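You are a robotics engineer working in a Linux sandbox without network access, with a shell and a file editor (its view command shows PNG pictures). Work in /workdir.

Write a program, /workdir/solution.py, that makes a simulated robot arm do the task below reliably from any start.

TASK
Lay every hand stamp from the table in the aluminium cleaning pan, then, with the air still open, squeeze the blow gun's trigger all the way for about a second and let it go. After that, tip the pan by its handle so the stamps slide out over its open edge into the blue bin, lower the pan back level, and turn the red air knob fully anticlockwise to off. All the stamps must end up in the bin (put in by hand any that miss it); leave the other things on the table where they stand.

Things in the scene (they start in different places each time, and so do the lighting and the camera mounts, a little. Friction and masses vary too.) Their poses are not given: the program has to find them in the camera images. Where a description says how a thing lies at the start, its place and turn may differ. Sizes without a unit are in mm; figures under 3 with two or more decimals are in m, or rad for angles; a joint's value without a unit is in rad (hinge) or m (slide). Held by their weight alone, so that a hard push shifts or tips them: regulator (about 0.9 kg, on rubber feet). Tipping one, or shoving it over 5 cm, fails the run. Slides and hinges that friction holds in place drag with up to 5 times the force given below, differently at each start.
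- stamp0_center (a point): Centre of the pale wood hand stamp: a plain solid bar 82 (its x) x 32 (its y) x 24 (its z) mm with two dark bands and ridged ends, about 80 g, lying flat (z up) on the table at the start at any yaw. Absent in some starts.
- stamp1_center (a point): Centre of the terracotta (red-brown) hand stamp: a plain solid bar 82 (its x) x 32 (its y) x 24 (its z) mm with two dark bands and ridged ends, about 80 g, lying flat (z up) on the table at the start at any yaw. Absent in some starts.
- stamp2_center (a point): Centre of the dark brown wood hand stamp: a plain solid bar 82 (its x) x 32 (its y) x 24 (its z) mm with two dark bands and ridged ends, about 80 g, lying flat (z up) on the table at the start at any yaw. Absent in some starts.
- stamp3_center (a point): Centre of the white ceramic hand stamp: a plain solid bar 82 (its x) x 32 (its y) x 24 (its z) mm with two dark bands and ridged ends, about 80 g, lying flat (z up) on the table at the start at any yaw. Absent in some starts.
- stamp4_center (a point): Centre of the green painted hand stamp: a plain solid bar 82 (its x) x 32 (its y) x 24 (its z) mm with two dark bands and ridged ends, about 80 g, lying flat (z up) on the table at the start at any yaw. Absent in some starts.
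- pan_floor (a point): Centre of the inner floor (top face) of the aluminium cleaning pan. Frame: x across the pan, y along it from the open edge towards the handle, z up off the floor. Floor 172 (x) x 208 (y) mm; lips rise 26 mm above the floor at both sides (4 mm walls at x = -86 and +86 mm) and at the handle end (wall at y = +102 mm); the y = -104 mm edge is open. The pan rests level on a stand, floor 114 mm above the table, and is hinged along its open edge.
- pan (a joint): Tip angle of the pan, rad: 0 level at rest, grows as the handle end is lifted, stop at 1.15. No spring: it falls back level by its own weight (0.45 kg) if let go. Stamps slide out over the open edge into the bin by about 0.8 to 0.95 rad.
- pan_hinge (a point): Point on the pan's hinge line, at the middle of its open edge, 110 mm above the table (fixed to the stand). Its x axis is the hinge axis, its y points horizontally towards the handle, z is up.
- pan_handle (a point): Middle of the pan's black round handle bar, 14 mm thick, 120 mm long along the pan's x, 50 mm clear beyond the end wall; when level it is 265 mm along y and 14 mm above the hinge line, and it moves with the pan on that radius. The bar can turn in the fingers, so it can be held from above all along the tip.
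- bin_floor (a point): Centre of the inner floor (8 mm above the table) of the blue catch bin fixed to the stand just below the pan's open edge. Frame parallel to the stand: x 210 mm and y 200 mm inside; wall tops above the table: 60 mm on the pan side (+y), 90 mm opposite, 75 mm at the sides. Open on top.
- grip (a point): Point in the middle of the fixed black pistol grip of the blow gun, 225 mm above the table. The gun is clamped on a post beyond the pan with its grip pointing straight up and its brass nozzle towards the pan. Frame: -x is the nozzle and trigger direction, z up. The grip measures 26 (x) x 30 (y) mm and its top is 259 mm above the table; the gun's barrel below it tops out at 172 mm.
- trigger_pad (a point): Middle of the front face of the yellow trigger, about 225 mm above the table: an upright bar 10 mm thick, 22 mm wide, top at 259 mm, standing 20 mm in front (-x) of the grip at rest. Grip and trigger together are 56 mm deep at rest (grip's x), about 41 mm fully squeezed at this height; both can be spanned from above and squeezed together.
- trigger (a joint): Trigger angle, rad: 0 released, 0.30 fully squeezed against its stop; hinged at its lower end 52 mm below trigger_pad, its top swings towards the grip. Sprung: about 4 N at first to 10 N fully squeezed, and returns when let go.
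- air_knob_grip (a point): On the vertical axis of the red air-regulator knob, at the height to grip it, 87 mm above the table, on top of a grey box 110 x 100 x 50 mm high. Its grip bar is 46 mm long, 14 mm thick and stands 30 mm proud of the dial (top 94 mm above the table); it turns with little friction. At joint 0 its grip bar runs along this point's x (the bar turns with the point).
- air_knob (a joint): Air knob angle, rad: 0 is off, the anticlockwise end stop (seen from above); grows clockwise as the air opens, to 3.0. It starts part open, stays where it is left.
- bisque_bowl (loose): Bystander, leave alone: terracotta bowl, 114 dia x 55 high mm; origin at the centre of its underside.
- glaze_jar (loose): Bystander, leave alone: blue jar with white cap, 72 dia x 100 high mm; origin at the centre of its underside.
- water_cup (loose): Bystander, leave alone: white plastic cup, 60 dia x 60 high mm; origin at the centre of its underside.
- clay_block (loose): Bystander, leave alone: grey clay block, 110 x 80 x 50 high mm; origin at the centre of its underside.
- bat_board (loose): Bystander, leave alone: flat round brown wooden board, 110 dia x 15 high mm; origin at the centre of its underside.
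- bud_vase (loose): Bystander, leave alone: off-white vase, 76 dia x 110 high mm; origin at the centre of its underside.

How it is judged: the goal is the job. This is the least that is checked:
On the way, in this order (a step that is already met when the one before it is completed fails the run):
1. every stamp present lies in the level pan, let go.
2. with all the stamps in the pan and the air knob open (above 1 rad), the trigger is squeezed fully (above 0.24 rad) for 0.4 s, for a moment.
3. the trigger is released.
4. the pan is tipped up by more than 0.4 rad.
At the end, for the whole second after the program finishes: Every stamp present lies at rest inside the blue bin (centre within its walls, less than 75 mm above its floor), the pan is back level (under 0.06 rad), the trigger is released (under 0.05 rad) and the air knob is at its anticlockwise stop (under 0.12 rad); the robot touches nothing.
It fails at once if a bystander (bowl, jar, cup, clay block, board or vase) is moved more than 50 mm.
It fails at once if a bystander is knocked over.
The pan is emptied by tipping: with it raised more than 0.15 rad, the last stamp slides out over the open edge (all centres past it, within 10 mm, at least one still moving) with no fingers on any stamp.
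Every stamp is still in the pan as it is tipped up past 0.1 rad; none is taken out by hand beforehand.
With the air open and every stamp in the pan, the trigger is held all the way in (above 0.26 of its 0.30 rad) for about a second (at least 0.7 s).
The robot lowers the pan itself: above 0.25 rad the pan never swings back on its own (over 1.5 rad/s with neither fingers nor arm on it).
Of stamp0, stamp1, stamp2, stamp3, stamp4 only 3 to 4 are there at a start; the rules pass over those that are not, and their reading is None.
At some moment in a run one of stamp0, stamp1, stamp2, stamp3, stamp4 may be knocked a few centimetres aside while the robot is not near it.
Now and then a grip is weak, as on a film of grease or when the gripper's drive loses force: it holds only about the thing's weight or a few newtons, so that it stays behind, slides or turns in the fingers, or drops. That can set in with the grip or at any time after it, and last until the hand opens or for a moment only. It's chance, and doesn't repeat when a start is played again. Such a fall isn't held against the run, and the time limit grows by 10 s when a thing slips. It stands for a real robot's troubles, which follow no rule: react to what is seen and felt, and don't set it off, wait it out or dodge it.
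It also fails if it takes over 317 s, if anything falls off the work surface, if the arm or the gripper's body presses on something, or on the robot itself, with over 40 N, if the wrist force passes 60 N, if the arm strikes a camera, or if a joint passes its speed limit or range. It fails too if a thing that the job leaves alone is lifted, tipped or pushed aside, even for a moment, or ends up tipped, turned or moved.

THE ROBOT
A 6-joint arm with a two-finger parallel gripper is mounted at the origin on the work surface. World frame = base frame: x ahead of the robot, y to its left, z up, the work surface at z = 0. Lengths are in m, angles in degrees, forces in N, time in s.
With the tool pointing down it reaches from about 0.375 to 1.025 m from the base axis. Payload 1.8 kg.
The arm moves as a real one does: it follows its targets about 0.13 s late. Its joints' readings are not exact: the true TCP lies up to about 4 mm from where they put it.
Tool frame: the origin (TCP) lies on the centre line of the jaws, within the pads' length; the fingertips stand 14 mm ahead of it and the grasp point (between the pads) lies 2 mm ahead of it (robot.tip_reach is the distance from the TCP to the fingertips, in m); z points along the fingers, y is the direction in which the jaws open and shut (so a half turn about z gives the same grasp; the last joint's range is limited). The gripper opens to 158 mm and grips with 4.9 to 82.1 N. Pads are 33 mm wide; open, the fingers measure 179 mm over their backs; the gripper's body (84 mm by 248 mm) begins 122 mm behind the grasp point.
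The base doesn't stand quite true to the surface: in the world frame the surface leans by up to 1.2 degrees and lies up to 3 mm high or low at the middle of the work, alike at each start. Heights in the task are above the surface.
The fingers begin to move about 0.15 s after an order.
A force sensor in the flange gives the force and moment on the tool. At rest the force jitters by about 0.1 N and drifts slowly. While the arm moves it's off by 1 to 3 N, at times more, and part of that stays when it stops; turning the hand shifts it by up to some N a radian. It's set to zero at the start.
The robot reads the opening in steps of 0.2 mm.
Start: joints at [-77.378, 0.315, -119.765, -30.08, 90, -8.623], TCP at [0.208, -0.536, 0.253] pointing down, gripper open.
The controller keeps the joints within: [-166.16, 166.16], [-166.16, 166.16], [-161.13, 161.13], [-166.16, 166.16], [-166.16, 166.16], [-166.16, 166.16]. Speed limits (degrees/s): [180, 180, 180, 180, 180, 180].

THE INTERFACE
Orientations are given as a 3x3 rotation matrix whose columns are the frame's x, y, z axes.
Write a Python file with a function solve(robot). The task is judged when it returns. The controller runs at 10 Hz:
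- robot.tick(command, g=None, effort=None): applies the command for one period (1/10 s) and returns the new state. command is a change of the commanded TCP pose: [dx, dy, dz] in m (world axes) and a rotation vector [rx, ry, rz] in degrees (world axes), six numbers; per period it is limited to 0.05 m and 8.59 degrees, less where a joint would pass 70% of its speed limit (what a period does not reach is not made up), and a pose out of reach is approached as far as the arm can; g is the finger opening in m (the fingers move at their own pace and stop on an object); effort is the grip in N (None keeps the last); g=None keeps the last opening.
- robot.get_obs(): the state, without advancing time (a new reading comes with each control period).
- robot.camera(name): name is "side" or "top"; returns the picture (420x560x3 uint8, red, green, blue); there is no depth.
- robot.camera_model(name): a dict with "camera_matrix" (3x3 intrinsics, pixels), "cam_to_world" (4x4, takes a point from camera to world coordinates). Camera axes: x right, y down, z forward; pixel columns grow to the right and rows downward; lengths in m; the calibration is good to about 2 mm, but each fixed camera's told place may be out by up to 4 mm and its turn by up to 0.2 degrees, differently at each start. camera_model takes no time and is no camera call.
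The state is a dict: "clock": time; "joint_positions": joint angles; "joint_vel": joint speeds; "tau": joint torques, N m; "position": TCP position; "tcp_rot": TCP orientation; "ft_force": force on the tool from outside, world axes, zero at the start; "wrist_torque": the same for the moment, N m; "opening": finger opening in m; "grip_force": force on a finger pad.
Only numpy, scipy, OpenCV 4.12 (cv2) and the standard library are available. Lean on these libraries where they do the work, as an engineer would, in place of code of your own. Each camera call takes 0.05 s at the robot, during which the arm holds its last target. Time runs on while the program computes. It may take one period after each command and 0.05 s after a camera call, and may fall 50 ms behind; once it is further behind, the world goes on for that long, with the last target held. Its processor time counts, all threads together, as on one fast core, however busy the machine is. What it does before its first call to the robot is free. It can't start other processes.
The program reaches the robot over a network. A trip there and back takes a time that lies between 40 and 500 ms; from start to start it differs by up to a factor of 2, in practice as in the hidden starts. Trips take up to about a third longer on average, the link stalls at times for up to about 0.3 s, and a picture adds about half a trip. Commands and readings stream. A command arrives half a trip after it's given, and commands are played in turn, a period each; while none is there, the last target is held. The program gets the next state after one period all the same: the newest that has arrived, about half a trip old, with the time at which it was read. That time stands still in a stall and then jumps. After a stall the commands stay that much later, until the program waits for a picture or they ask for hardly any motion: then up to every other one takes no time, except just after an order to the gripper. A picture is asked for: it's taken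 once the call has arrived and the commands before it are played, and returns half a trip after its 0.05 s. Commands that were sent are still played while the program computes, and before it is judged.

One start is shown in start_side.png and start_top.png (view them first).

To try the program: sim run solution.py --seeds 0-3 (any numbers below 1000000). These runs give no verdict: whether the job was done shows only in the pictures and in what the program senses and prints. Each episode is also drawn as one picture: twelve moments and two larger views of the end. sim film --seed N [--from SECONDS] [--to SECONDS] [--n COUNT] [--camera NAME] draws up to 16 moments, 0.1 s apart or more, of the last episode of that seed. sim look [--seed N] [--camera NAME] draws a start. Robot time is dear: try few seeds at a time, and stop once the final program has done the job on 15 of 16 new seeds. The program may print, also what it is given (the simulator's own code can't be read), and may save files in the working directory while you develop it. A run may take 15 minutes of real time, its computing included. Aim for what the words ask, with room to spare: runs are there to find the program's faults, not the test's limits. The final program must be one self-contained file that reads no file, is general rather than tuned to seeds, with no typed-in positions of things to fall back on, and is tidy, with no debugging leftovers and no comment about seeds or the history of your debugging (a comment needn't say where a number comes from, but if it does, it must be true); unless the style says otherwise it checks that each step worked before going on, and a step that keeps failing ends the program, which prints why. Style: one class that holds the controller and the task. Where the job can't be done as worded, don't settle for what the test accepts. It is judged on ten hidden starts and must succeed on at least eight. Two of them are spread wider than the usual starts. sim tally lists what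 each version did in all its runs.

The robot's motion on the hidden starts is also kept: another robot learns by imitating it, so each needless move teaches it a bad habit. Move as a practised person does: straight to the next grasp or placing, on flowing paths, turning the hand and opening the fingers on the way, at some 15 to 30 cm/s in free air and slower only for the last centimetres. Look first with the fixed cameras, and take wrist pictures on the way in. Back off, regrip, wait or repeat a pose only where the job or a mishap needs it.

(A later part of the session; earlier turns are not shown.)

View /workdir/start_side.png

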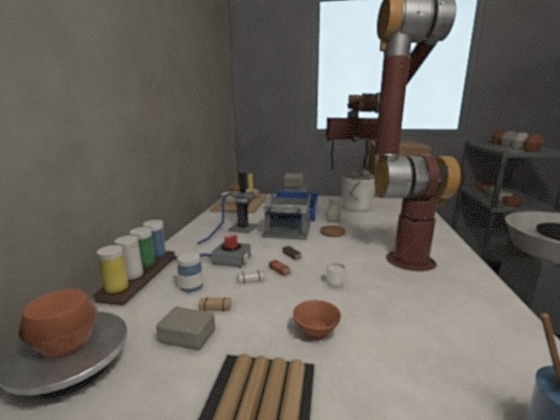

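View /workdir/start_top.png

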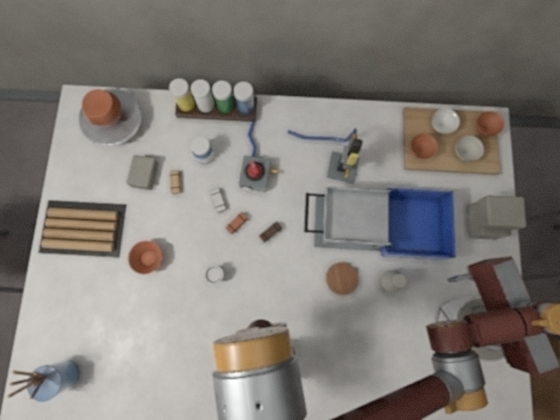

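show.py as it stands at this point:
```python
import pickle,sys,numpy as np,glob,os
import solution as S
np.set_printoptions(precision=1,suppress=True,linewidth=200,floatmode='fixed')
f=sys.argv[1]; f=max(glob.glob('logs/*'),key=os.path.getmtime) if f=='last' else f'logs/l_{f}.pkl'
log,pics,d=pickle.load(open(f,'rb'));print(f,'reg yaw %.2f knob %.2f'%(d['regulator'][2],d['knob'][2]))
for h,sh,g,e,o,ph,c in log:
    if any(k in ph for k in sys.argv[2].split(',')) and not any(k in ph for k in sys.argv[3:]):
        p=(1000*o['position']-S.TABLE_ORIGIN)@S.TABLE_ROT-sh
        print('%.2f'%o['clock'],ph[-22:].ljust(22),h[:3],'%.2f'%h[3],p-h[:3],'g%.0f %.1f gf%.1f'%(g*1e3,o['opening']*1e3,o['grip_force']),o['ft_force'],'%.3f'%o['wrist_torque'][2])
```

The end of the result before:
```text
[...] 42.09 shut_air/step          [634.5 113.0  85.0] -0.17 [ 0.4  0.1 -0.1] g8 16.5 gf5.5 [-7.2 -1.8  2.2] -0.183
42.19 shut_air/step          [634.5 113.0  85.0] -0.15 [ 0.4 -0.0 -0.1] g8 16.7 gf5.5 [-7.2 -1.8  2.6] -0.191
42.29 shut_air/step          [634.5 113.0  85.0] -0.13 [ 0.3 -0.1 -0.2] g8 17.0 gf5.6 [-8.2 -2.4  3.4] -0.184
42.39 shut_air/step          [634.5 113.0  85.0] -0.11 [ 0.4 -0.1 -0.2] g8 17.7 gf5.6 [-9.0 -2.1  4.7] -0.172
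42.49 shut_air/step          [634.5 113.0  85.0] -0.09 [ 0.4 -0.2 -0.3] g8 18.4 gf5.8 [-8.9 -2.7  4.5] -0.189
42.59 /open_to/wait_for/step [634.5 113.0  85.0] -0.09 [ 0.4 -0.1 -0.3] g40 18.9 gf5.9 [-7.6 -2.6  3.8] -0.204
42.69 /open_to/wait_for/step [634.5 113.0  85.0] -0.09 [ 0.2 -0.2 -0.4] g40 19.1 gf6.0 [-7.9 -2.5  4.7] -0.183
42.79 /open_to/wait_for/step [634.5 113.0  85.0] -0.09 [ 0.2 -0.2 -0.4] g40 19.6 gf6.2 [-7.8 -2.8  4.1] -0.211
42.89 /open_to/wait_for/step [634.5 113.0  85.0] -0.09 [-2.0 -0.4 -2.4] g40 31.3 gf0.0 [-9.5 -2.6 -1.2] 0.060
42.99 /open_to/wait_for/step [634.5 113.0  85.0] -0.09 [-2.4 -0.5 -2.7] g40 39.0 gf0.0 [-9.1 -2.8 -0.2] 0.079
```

View /workdir/pics/film_35_0.png

```bash
cd /workdir; sim film --seed 0 --from 29.5 --to 33.5 --n 12 --camera top;  python3 show.py last load_pan | head -150 | tail -95
```

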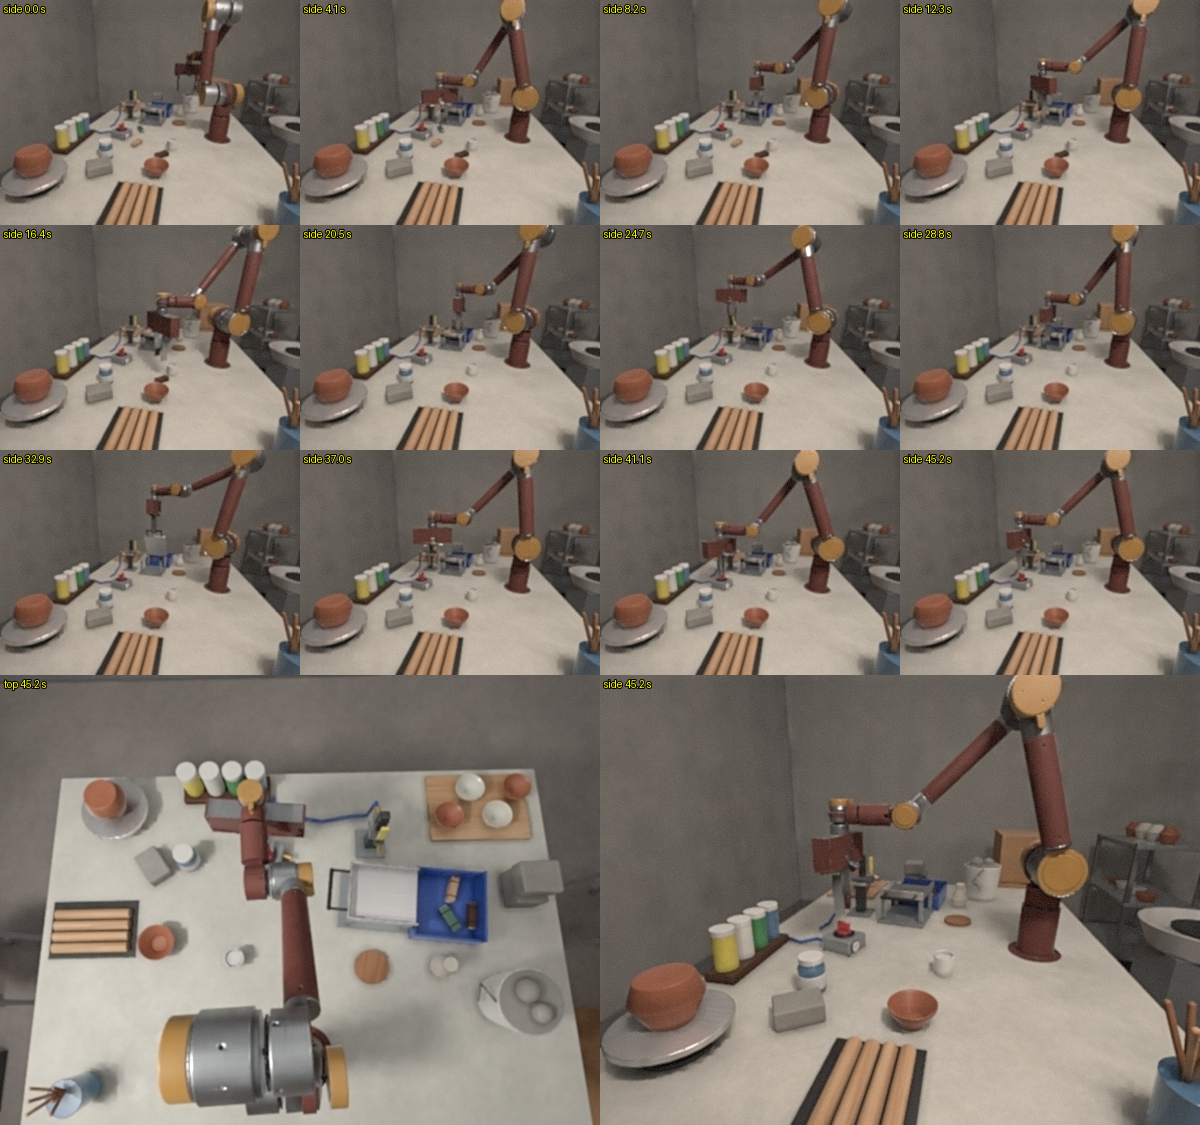

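```text
picture: /workdir/pics/part_0_0.png
6.51 lay/travel/follow/step [ 482.0 -110.7  192.2] -0.50 [21.0 39.2  5.4] g10 32.0 gf12.0 [-6.1 -0.4 -0.1] 0.022
6.61 lay/travel/follow/step [ 470.4 -133.3  186.1] -0.37 [22.0 43.9  9.3] g10 32.0 gf12.0 [-5.7  0.4 -0.9] 0.035
6.71 lay/travel/follow/step [ 459.2 -155.2  178.8] -0.25 [19.7 45.4  9.7] g10 32.0 gf12.0 [-5.5 -0.3 -0.6] 0.050
6.81 lay/travel/follow/step [ 450.7 -171.7  171.1] -0.16 [17.1 39.8 11.5] g10 32.0 gf12.0 [-6.8 -2.9 -1.2] 0.054
6.91 lay/travel/follow/step [ 446.4 -180.1  162.2] -0.12 [10.8 27.2 14.7] g10 32.0 gf12.0 [-10.7  -2.2  -0.7] 0.070
7.01 lay/travel/follow/step [ 446.3 -180.3  153.0] -0.12 [ 3.9 11.3 18.0] g10 32.0 gf12.0 [-9.5 -5.0 -0.1] 0.064
7.11 lay/travel/follow/step [ 446.3 -180.3  146.3] -0.12 [-0.5  3.5 15.9] g10 32.0 gf12.0 [-10.5  -3.7  -0.8] 0.075
7.21 lay/travel/follow/step [ 446.3 -180.3  139.6] -0.12 [-1.5  2.0 13.7] g10 32.0 gf12.0 [-10.1  -3.0  -1.6] 0.069
7.30 lay/travel/follow/step [ 446.3 -180.3  136.0] -0.12 [-0.8  1.1 10.9] g10 32.0 gf12.0 [-9.3 -3.8 -1.5] 0.066
7.40 n/move_stamps/lay/step [ 446.3 -180.3  136.0] -0.12 [-0.4  0.7  4.3] g40 32.0 gf12.0 [-9.3 -3.4 -0.9] 0.072
7.51 n/move_stamps/lay/step [ 446.3 -180.3  136.0] -0.12 [-0.7  0.8 -0.3] g40 32.0 gf12.0 [-9.3 -2.5 -2.1] 0.070
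7.87 ick/travel/follow/step [ 445.9 -180.0  140.1] -0.12 [ 0.4  0.0 -4.0] g40 39.9 gf0.0 [-8.9 -2.9 -0.2] 0.066
7.97 ick/travel/follow/step [ 445.9 -180.0  151.8] -0.12 [  0.5  -0.1 -15.6] g40 39.9 gf0.0 [-9.3 -3.3 -0.2] 0.076
8.08 ick/travel/follow/step [ 445.9 -180.0  168.0] -0.12 [ -3.3   1.8 -30.8] g40 39.9 gf0.0 [-10.1  -2.5  -2.7] 0.067
8.18 ick/travel/follow/step [ 447.0 -173.1  175.9] -0.09 [ -4.2  -5.5 -26.6] g62 39.9 gf0.0 [-9.8 -3.4 -0.9] 0.074
8.28 ick/travel/follow/step [ 449.8 -155.2  176.8] -0.03 [ -4.9 -24.4 -12.0] g62 39.9 gf0.0 [-8.8 -4.2  0.9] 0.075
8.38 ick/travel/follow/step [ 453.9 -129.6  174.8] 0.06 [ -7.9 -43.8  -2.7] g62 53.8 gf0.0 [-10.2  -6.5   0.5] 0.077
8.48 ick/travel/follow/step [ 458.4 -101.4  171.0] 0.16 [ -7.8 -52.9   4.1] g62 61.2 gf0.0 [-10.2  -5.9   0.9] 0.077
8.57 ick/travel/follow/step [462.8 -73.3 166.5] 0.26 [ -7.9 -60.2   8.6] g62 61.9 gf0.0 [-9.8 -6.9 -0.4] 0.081
8.68 ick/travel/follow/step [467.3 -45.3 161.5] 0.35 [-10.2 -57.8   8.1] g62 61.9 gf0.0 [-11.5  -6.4  -2.7] 0.095
8.78 ick/travel/follow/step [471.7 -17.3 156.4] 0.45 [ -8.3 -58.7  11.6] g62 61.9 gf0.0 [-8.3 -6.4  0.7] 0.097
8.88 ick/travel/follow/step [476.2  10.7 151.3] 0.55 [ -8.8 -60.9  12.1] g62 61.9 gf0.0 [-11.9  -7.3  -2.1] 0.111
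8.97 ick/travel/follow/step [480.6  38.7 146.2] 0.64 [ -8.6 -61.0  12.1] g62 61.9 gf0.0 [-11.2 -10.0   1.4] 0.122
9.08 ick/travel/follow/step [485.0  66.7 141.1] 0.74 [ -9.6 -58.4  10.3] g62 61.9 gf0.0 [-12.8 -10.1   1.3] 0.134
9.18 ick/travel/follow/step [489.5  94.6 135.8] 0.84 [-12.2 -58.1   8.2] g62 61.9 gf0.0 [-11.9 -10.8  -0.5] 0.135
9.28 ick/travel/follow/step [493.9 122.3 129.3] 0.94 [-11.3 -58.2  10.2] g62 61.9 gf0.0 [-10.6 -11.6  -0.0] 0.155
9.38 ick/travel/follow/step [498.2 149.4 120.7] 1.03 [-10.7 -57.6  13.4] g62 61.9 gf0.0 [-11.1 -12.1   0.5] 0.155
9.45 ick/travel/follow/step [502.2 174.8 109.1] 1.12 [-11.6 -64.7  20.8] g62 61.9 gf0.0 [-10.6 -12.5   1.3] 0.155
9.58 ick/travel/follow/step [505.2 193.8  94.6] 1.18 [ -8.2 -47.8  24.1] g62 61.9 gf0.0 [ -9.6 -13.3   0.7] 0.173
9.68 ick/travel/follow/step [506.7 203.1  79.3] 1.22 [ -5.8 -34.5  29.0] g62 61.9 gf0.0 [ -8.9 -14.1   1.7] 0.182
9.78 ick/travel/follow/step [507.0 204.9  68.6] 1.22 [ -3.1 -16.4  24.2] g62 61.9 gf0.0 [ -9.6 -13.0   0.2] 0.183
10.03 o_straight/follow/step [507.0 204.9  58.5] 1.22 [-1.7 -4.0  8.8] g62 61.9 gf0.0 [-10.4 -14.5  -2.5] 0.188
10.12 o_straight/follow/step [507.0 204.9  45.2] 1.22 [ 2.4 -1.5 22.2] g62 61.9 gf0.0 [ -8.5 -13.5   1.5] 0.171
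10.22 o_straight/follow/step [507.0 204.9  37.6] 1.22 [ 4.0 -0.6 20.8] g62 61.9 gf0.0 [-10.2 -13.9   0.7] 0.174
10.32 o_straight/follow/step [507.0 204.9  31.0] 1.22 [ 3.3 -0.9 16.2] g62 61.9 gf0.0 [ -9.6 -15.9  -0.8] 0.167
10.43 o_straight/follow/step [507.0 204.9  24.5] 1.22 [ 2.3 -0.7 13.4] g62 61.9 gf0.0 [ -8.9 -14.8   0.0] 0.167
10.53 o_straight/follow/step [507.0 204.9  21.0] 1.22 [ 2.0 -0.3 10.2] g62 61.9 gf0.0 [ -9.6 -15.1   0.4] 0.172
10.62 ve_stamps/_p/pick/step [507.0 204.9  21.0] 1.22 [ 0.7 -0.3  3.5] g10 61.9 gf0.0 [ -9.1 -15.3  -0.1] 0.174
10.72 ve_stamps/_p/pick/step [507.0 204.9  21.0] 1.22 [-0.0 -0.2 -0.1] g10 61.9 gf0.0 [ -9.5 -15.2  -0.3] 0.170
10.97 for_grip/wait_for/step [507.0 204.9  21.0] 1.22 [0.7 0.1 0.0] g10 32.0 gf12.0 [ -9.5 -14.5   0.7] 0.170
11.06 lay/travel/follow/step [507.0 204.9  25.1] 1.22 [ 0.7  0.1 -4.0] g10 32.0 gf12.0 [ -9.1 -15.0   0.6] 0.163
11.17 lay/travel/follow/step [507.0 204.9  36.9] 1.22 [  0.6   0.1 -15.9] g10 32.0 gf12.0 [ -9.4 -14.5  -0.6] 0.171
11.27 lay/travel/follow/step [507.0 204.5  56.8] 1.22 [ -1.7  -0.4 -32.6] g10 32.0 gf12.0 [-10.6 -15.3  -2.9] 0.168
11.37 lay/travel/follow/step [507.0 200.8  81.5] 1.21 [ -3.2   3.1 -44.8] g10 32.0 gf12.0 [ -9.5 -15.7  -1.8] 0.178
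11.46 lay/travel/follow/step [507.1 193.0 103.0] 1.19 [ -6.2  10.4 -49.9] g10 32.0 gf12.0 [ -9.1 -15.4  -3.8] 0.181
11.57 lay/travel/follow/step [507.3 181.9 120.6] 1.15 [ -5.7  20.1 -41.3] g10 32.0 gf11.9 [ -9.8 -13.0  -0.9] 0.181
11.66 lay/travel/follow/step [507.5 164.8 137.0] 1.10 [ -5.2  30.6 -37.7] g10 32.0 gf11.9 [ -9.1 -14.7   0.5] 0.167
11.77 lay/travel/follow/step [507.8 143.9 149.3] 1.03 [ -6.0  38.8 -31.1] g10 32.0 gf11.9 [-10.1 -14.0  -1.2] 0.180
11.87 lay/travel/follow/step [508.2 118.7 158.1] 0.96 [ -5.8  47.2 -24.3] g10 32.0 gf11.9 [-11.7 -13.2  -0.6] 0.168
11.97 lay/travel/follow/step [508.6  90.3 163.5] 0.87 [ -5.1  54.7 -17.3] g10 32.0 gf11.9 [-10.6 -12.7  -1.9] 0.162
12.07 lay/travel/follow/step [509.0  61.6 165.9] 0.78 [-2.1 58.6 -9.0] g10 32.0 gf11.9 [ -9.5 -12.2  -0.7] 0.150
12.16 lay/travel/follow/step [509.4  32.7 167.9] 0.69 [-0.9 61.9 -5.2] g10 32.0 gf11.9 [-10.7 -11.1  -1.3] 0.156
12.27 lay/travel/follow/step [509.8   3.9 169.9] 0.60 [-1.5 61.3 -5.1] g10 32.0 gf11.9 [-11.9  -9.6  -1.8] 0.144
12.37 lay/travel/follow/step [510.2 -25.0 171.9] 0.51 [-1.4 61.8 -5.2] g10 32.0 gf11.9 [-11.1  -9.6  -2.3] 0.141
12.47 lay/travel/follow/step [510.7 -53.8 173.9] 0.42 [-1.5 62.2 -5.6] g10 32.0 gf11.9 [-11.7  -7.3   0.1] 0.122
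12.57 lay/travel/follow/step [511.1 -82.6 175.9] 0.33 [-4.0 62.8 -8.2] g10 32.0 gf11.9 [-11.8  -6.0  -1.4] 0.121
12.67 lay/travel/follow/step [ 511.5 -111.5  177.8] 0.25 [-4.7 63.3 -8.5] g10 32.0 gf11.9 [-13.2  -8.4  -2.4] 0.118
12.77 lay/travel/follow/step [ 511.9 -140.3  179.1] 0.16 [-2.9 63.3 -4.9] g10 32.0 gf11.9 [-11.8  -6.9  -0.3] 0.114
12.87 lay/travel/follow/step [ 512.3 -169.2  179.3] 0.07 [-2.4 63.4 -2.8] g10 32.0 gf11.9 [-11.8  -6.2  -1.1] 0.102
12.97 lay/travel/follow/step [ 512.7 -197.2  177.3] -0.02 [-2.2 62.7  0.2] g10 32.0 gf11.9 [-9.8 -5.6  0.7] 0.101
13.07 lay/travel/follow/step [ 513.0 -217.7  172.5] -0.08 [-1.5 54.6  5.2] g10 32.0 gf11.9 [-9.3 -3.8 -0.5] 0.081
13.17 lay/travel/follow/step [ 513.1 -227.7  164.0] -0.11 [-2.4 38.3 10.7] g10 32.0 gf11.9 [-10.8  -5.5   0.8] 0.087
13.27 lay/travel/follow/step [ 513.1 -228.4  153.8] -0.12 [-2.9 20.0 14.7] g10 32.0 gf11.9 [-10.9  -4.0  -1.2] 0.074
13.37 lay/travel/follow/step [ 513.1 -228.4  146.9] -0.12 [-1.4  7.7 14.5] g10 32.0 gf11.9 [-9.3 -4.8 -0.8] 0.079
13.47 lay/travel/follow/step [ 513.1 -228.4  139.9] -0.12 [ 0.7  3.4 13.7] g10 32.0 gf12.0 [-9.8 -2.9 -1.6] 0.077
13.56 lay/travel/follow/step [ 513.1 -228.4  136.0] -0.12 [ 2.4  0.7 12.6] g10 32.0 gf12.0 [-9.2 -4.0 -0.4] 0.074
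13.67 n/move_stamps/lay/step [ 513.1 -228.4  136.0] -0.12 [0.8 0.9 4.0] g40 32.0 gf12.0 [-9.1 -2.7 -1.7] 0.077
13.77 n/move_stamps/lay/step [ 513.1 -228.4  136.0] -0.12 [-0.1  0.7 -0.2] g40 32.0 gf12.0 [-9.3 -3.1 -1.6] 0.064
14.15 ick/travel/follow/step [ 512.7 -228.0  140.0] -0.12 [ 0.6 -0.5 -3.8] g40 39.9 gf0.0 [-9.8 -2.3 -0.2] 0.071
14.25 ick/travel/follow/step [ 512.7 -228.0  151.5] -0.12 [  0.5  -0.3 -15.5] g40 39.9 gf0.0 [-9.5 -2.9 -0.0] 0.075
14.34 ick/travel/follow/step [ 512.7 -228.0  167.6] -0.12 [ -2.4   0.9 -30.7] g40 39.9 gf0.0 [-9.9 -3.8 -1.8] 0.077
14.45 ick/travel/follow/step [ 510.8 -222.0  176.0] -0.11 [ -1.9  -4.1 -28.0] g62 39.9 gf0.0 [-10.1  -2.9  -2.0] 0.069
14.54 ick/travel/follow/step [ 505.5 -205.3  178.1] -0.08 [  5.5 -22.2 -14.5] g62 39.9 gf0.0 [-8.4 -3.8  0.9] 0.077
14.65 ick/travel/follow/step [ 498.0 -181.2  177.6] -0.04 [ 10.3 -41.1  -4.0] g62 55.0 gf0.0 [-10.0  -5.8  -0.8] 0.065
14.75 ick/travel/follow/step [ 489.4 -154.0  175.5] 0.01 [ 15.9 -51.5   3.7] g62 61.2 gf0.0 [-9.0 -6.1  1.4] 0.069
14.85 ick/travel/follow/step [ 480.9 -127.0  172.6] 0.05 [ 15.8 -53.0   4.8] g62 61.9 gf0.0 [-10.3  -4.5  -1.2] 0.077
14.95 ick/travel/follow/step [ 472.5 -100.0  169.2] 0.10 [ 14.6 -52.3   5.1] g62 61.9 gf0.0 [-10.6  -4.9  -0.2] 0.084
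15.05 ick/travel/follow/step [464.0 -73.0 165.6] 0.14 [ 13.8 -51.9   5.2] g62 61.9 gf0.0 [-10.8  -5.7   0.9] 0.081
15.15 ick/travel/follow/step [455.5 -46.0 162.1] 0.18 [ 14.2 -52.1   5.8] g62 61.9 gf0.0 [-11.5  -4.2  -0.3] 0.089
15.25 ick/travel/follow/step [447.0 -19.0 158.5] 0.23 [ 14.3 -52.3   5.9] g62 61.9 gf0.0 [-10.1  -4.7  -0.5] 0.090
15.34 ick/travel/follow/step [438.6   8.0 155.0] 0.27 [ 15.1 -54.6   6.3] g62 61.9 gf0.0 [-11.5  -6.3  -1.7] 0.108
15.43 ick/travel/follow/step [430.1  35.0 151.4] 0.32 [ 16.0 -57.0   6.7] g62 61.9 gf0.0 [-10.4  -6.7  -0.6] 0.104
15.55 ick/travel/follow/step [421.6  62.0 147.9] 0.36 [ 14.9 -52.5   6.2] g62 61.9 gf0.0 [-11.2  -8.0  -1.0] 0.107
15.65 ick/travel/follow/step [413.1  89.0 144.3] 0.41 [ 15.1 -52.6   6.3] g62 61.9 gf0.0 [-9.9 -9.0 -0.6] 0.108
15.75 ick/travel/follow/step [404.7 116.0 140.8] 0.45 [ 15.3 -52.7   6.4] g62 61.9 gf0.0 [-9.5 -8.0 -0.5] 0.117
15.85 ick/travel/follow/step [396.2 142.9 137.2] 0.50 [ 15.5 -52.8   6.6] g62 61.9 gf0.0 [-10.7  -7.5  -0.9] 0.117
15.95 ick/travel/follow/step [387.7 169.9 133.7] 0.54 [ 16.7 -52.7   8.7] g62 61.9 gf0.0 [-11.2  -7.5   0.1] 0.116
16.04 ick/travel/follow/step [379.2 196.9 129.9] 0.58 [ 17.8 -55.0   9.8] g62 61.9 gf0.0 [-10.5 -10.1   0.3] 0.119
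16.15 ick/travel/follow/step [370.8 223.7 124.9] 0.63 [ 17.2 -52.5  10.9] g62 61.9 gf0.0 [-9.8 -8.9 -1.1] 0.128
16.25 ick/travel/follow/step [362.6 250.0 117.8] 0.67 [ 15.1 -52.4  12.3] g62 61.9 gf0.0 [-10.6 -10.7   0.1] 0.131
16.35 ick/travel/follow/step [354.8 274.7 107.7] 0.71 [ 12.9 -51.1  15.6] g62 61.9 gf0.0 [-11.7 -10.9  -0.4] 0.137
16.40 ick/travel/follow/step [348.8 293.7  94.0] 0.74 [ 15.4 -57.0  26.4] g62 61.9 gf0.0 [-12.9 -11.3   0.9] 0.135
16.55 ick/travel/follow/step [346.0 302.7  79.3] 0.76 [  7.9 -30.8  27.4] g62 61.9 gf0.0 [-12.2 -10.1   0.4] 0.147
16.65 ick/travel/follow/step [345.5 304.4  68.7] 0.76 [  3.2 -15.0  25.1] g62 61.9 gf0.0 [-11.5  -9.7   0.6] 0.141
16.88 o_straight/follow/step [345.5 304.4  58.6] 0.76 [ 1.3 -2.2 12.3] g62 61.9 gf0.0 [-10.6 -12.0  -0.6] 0.147
```

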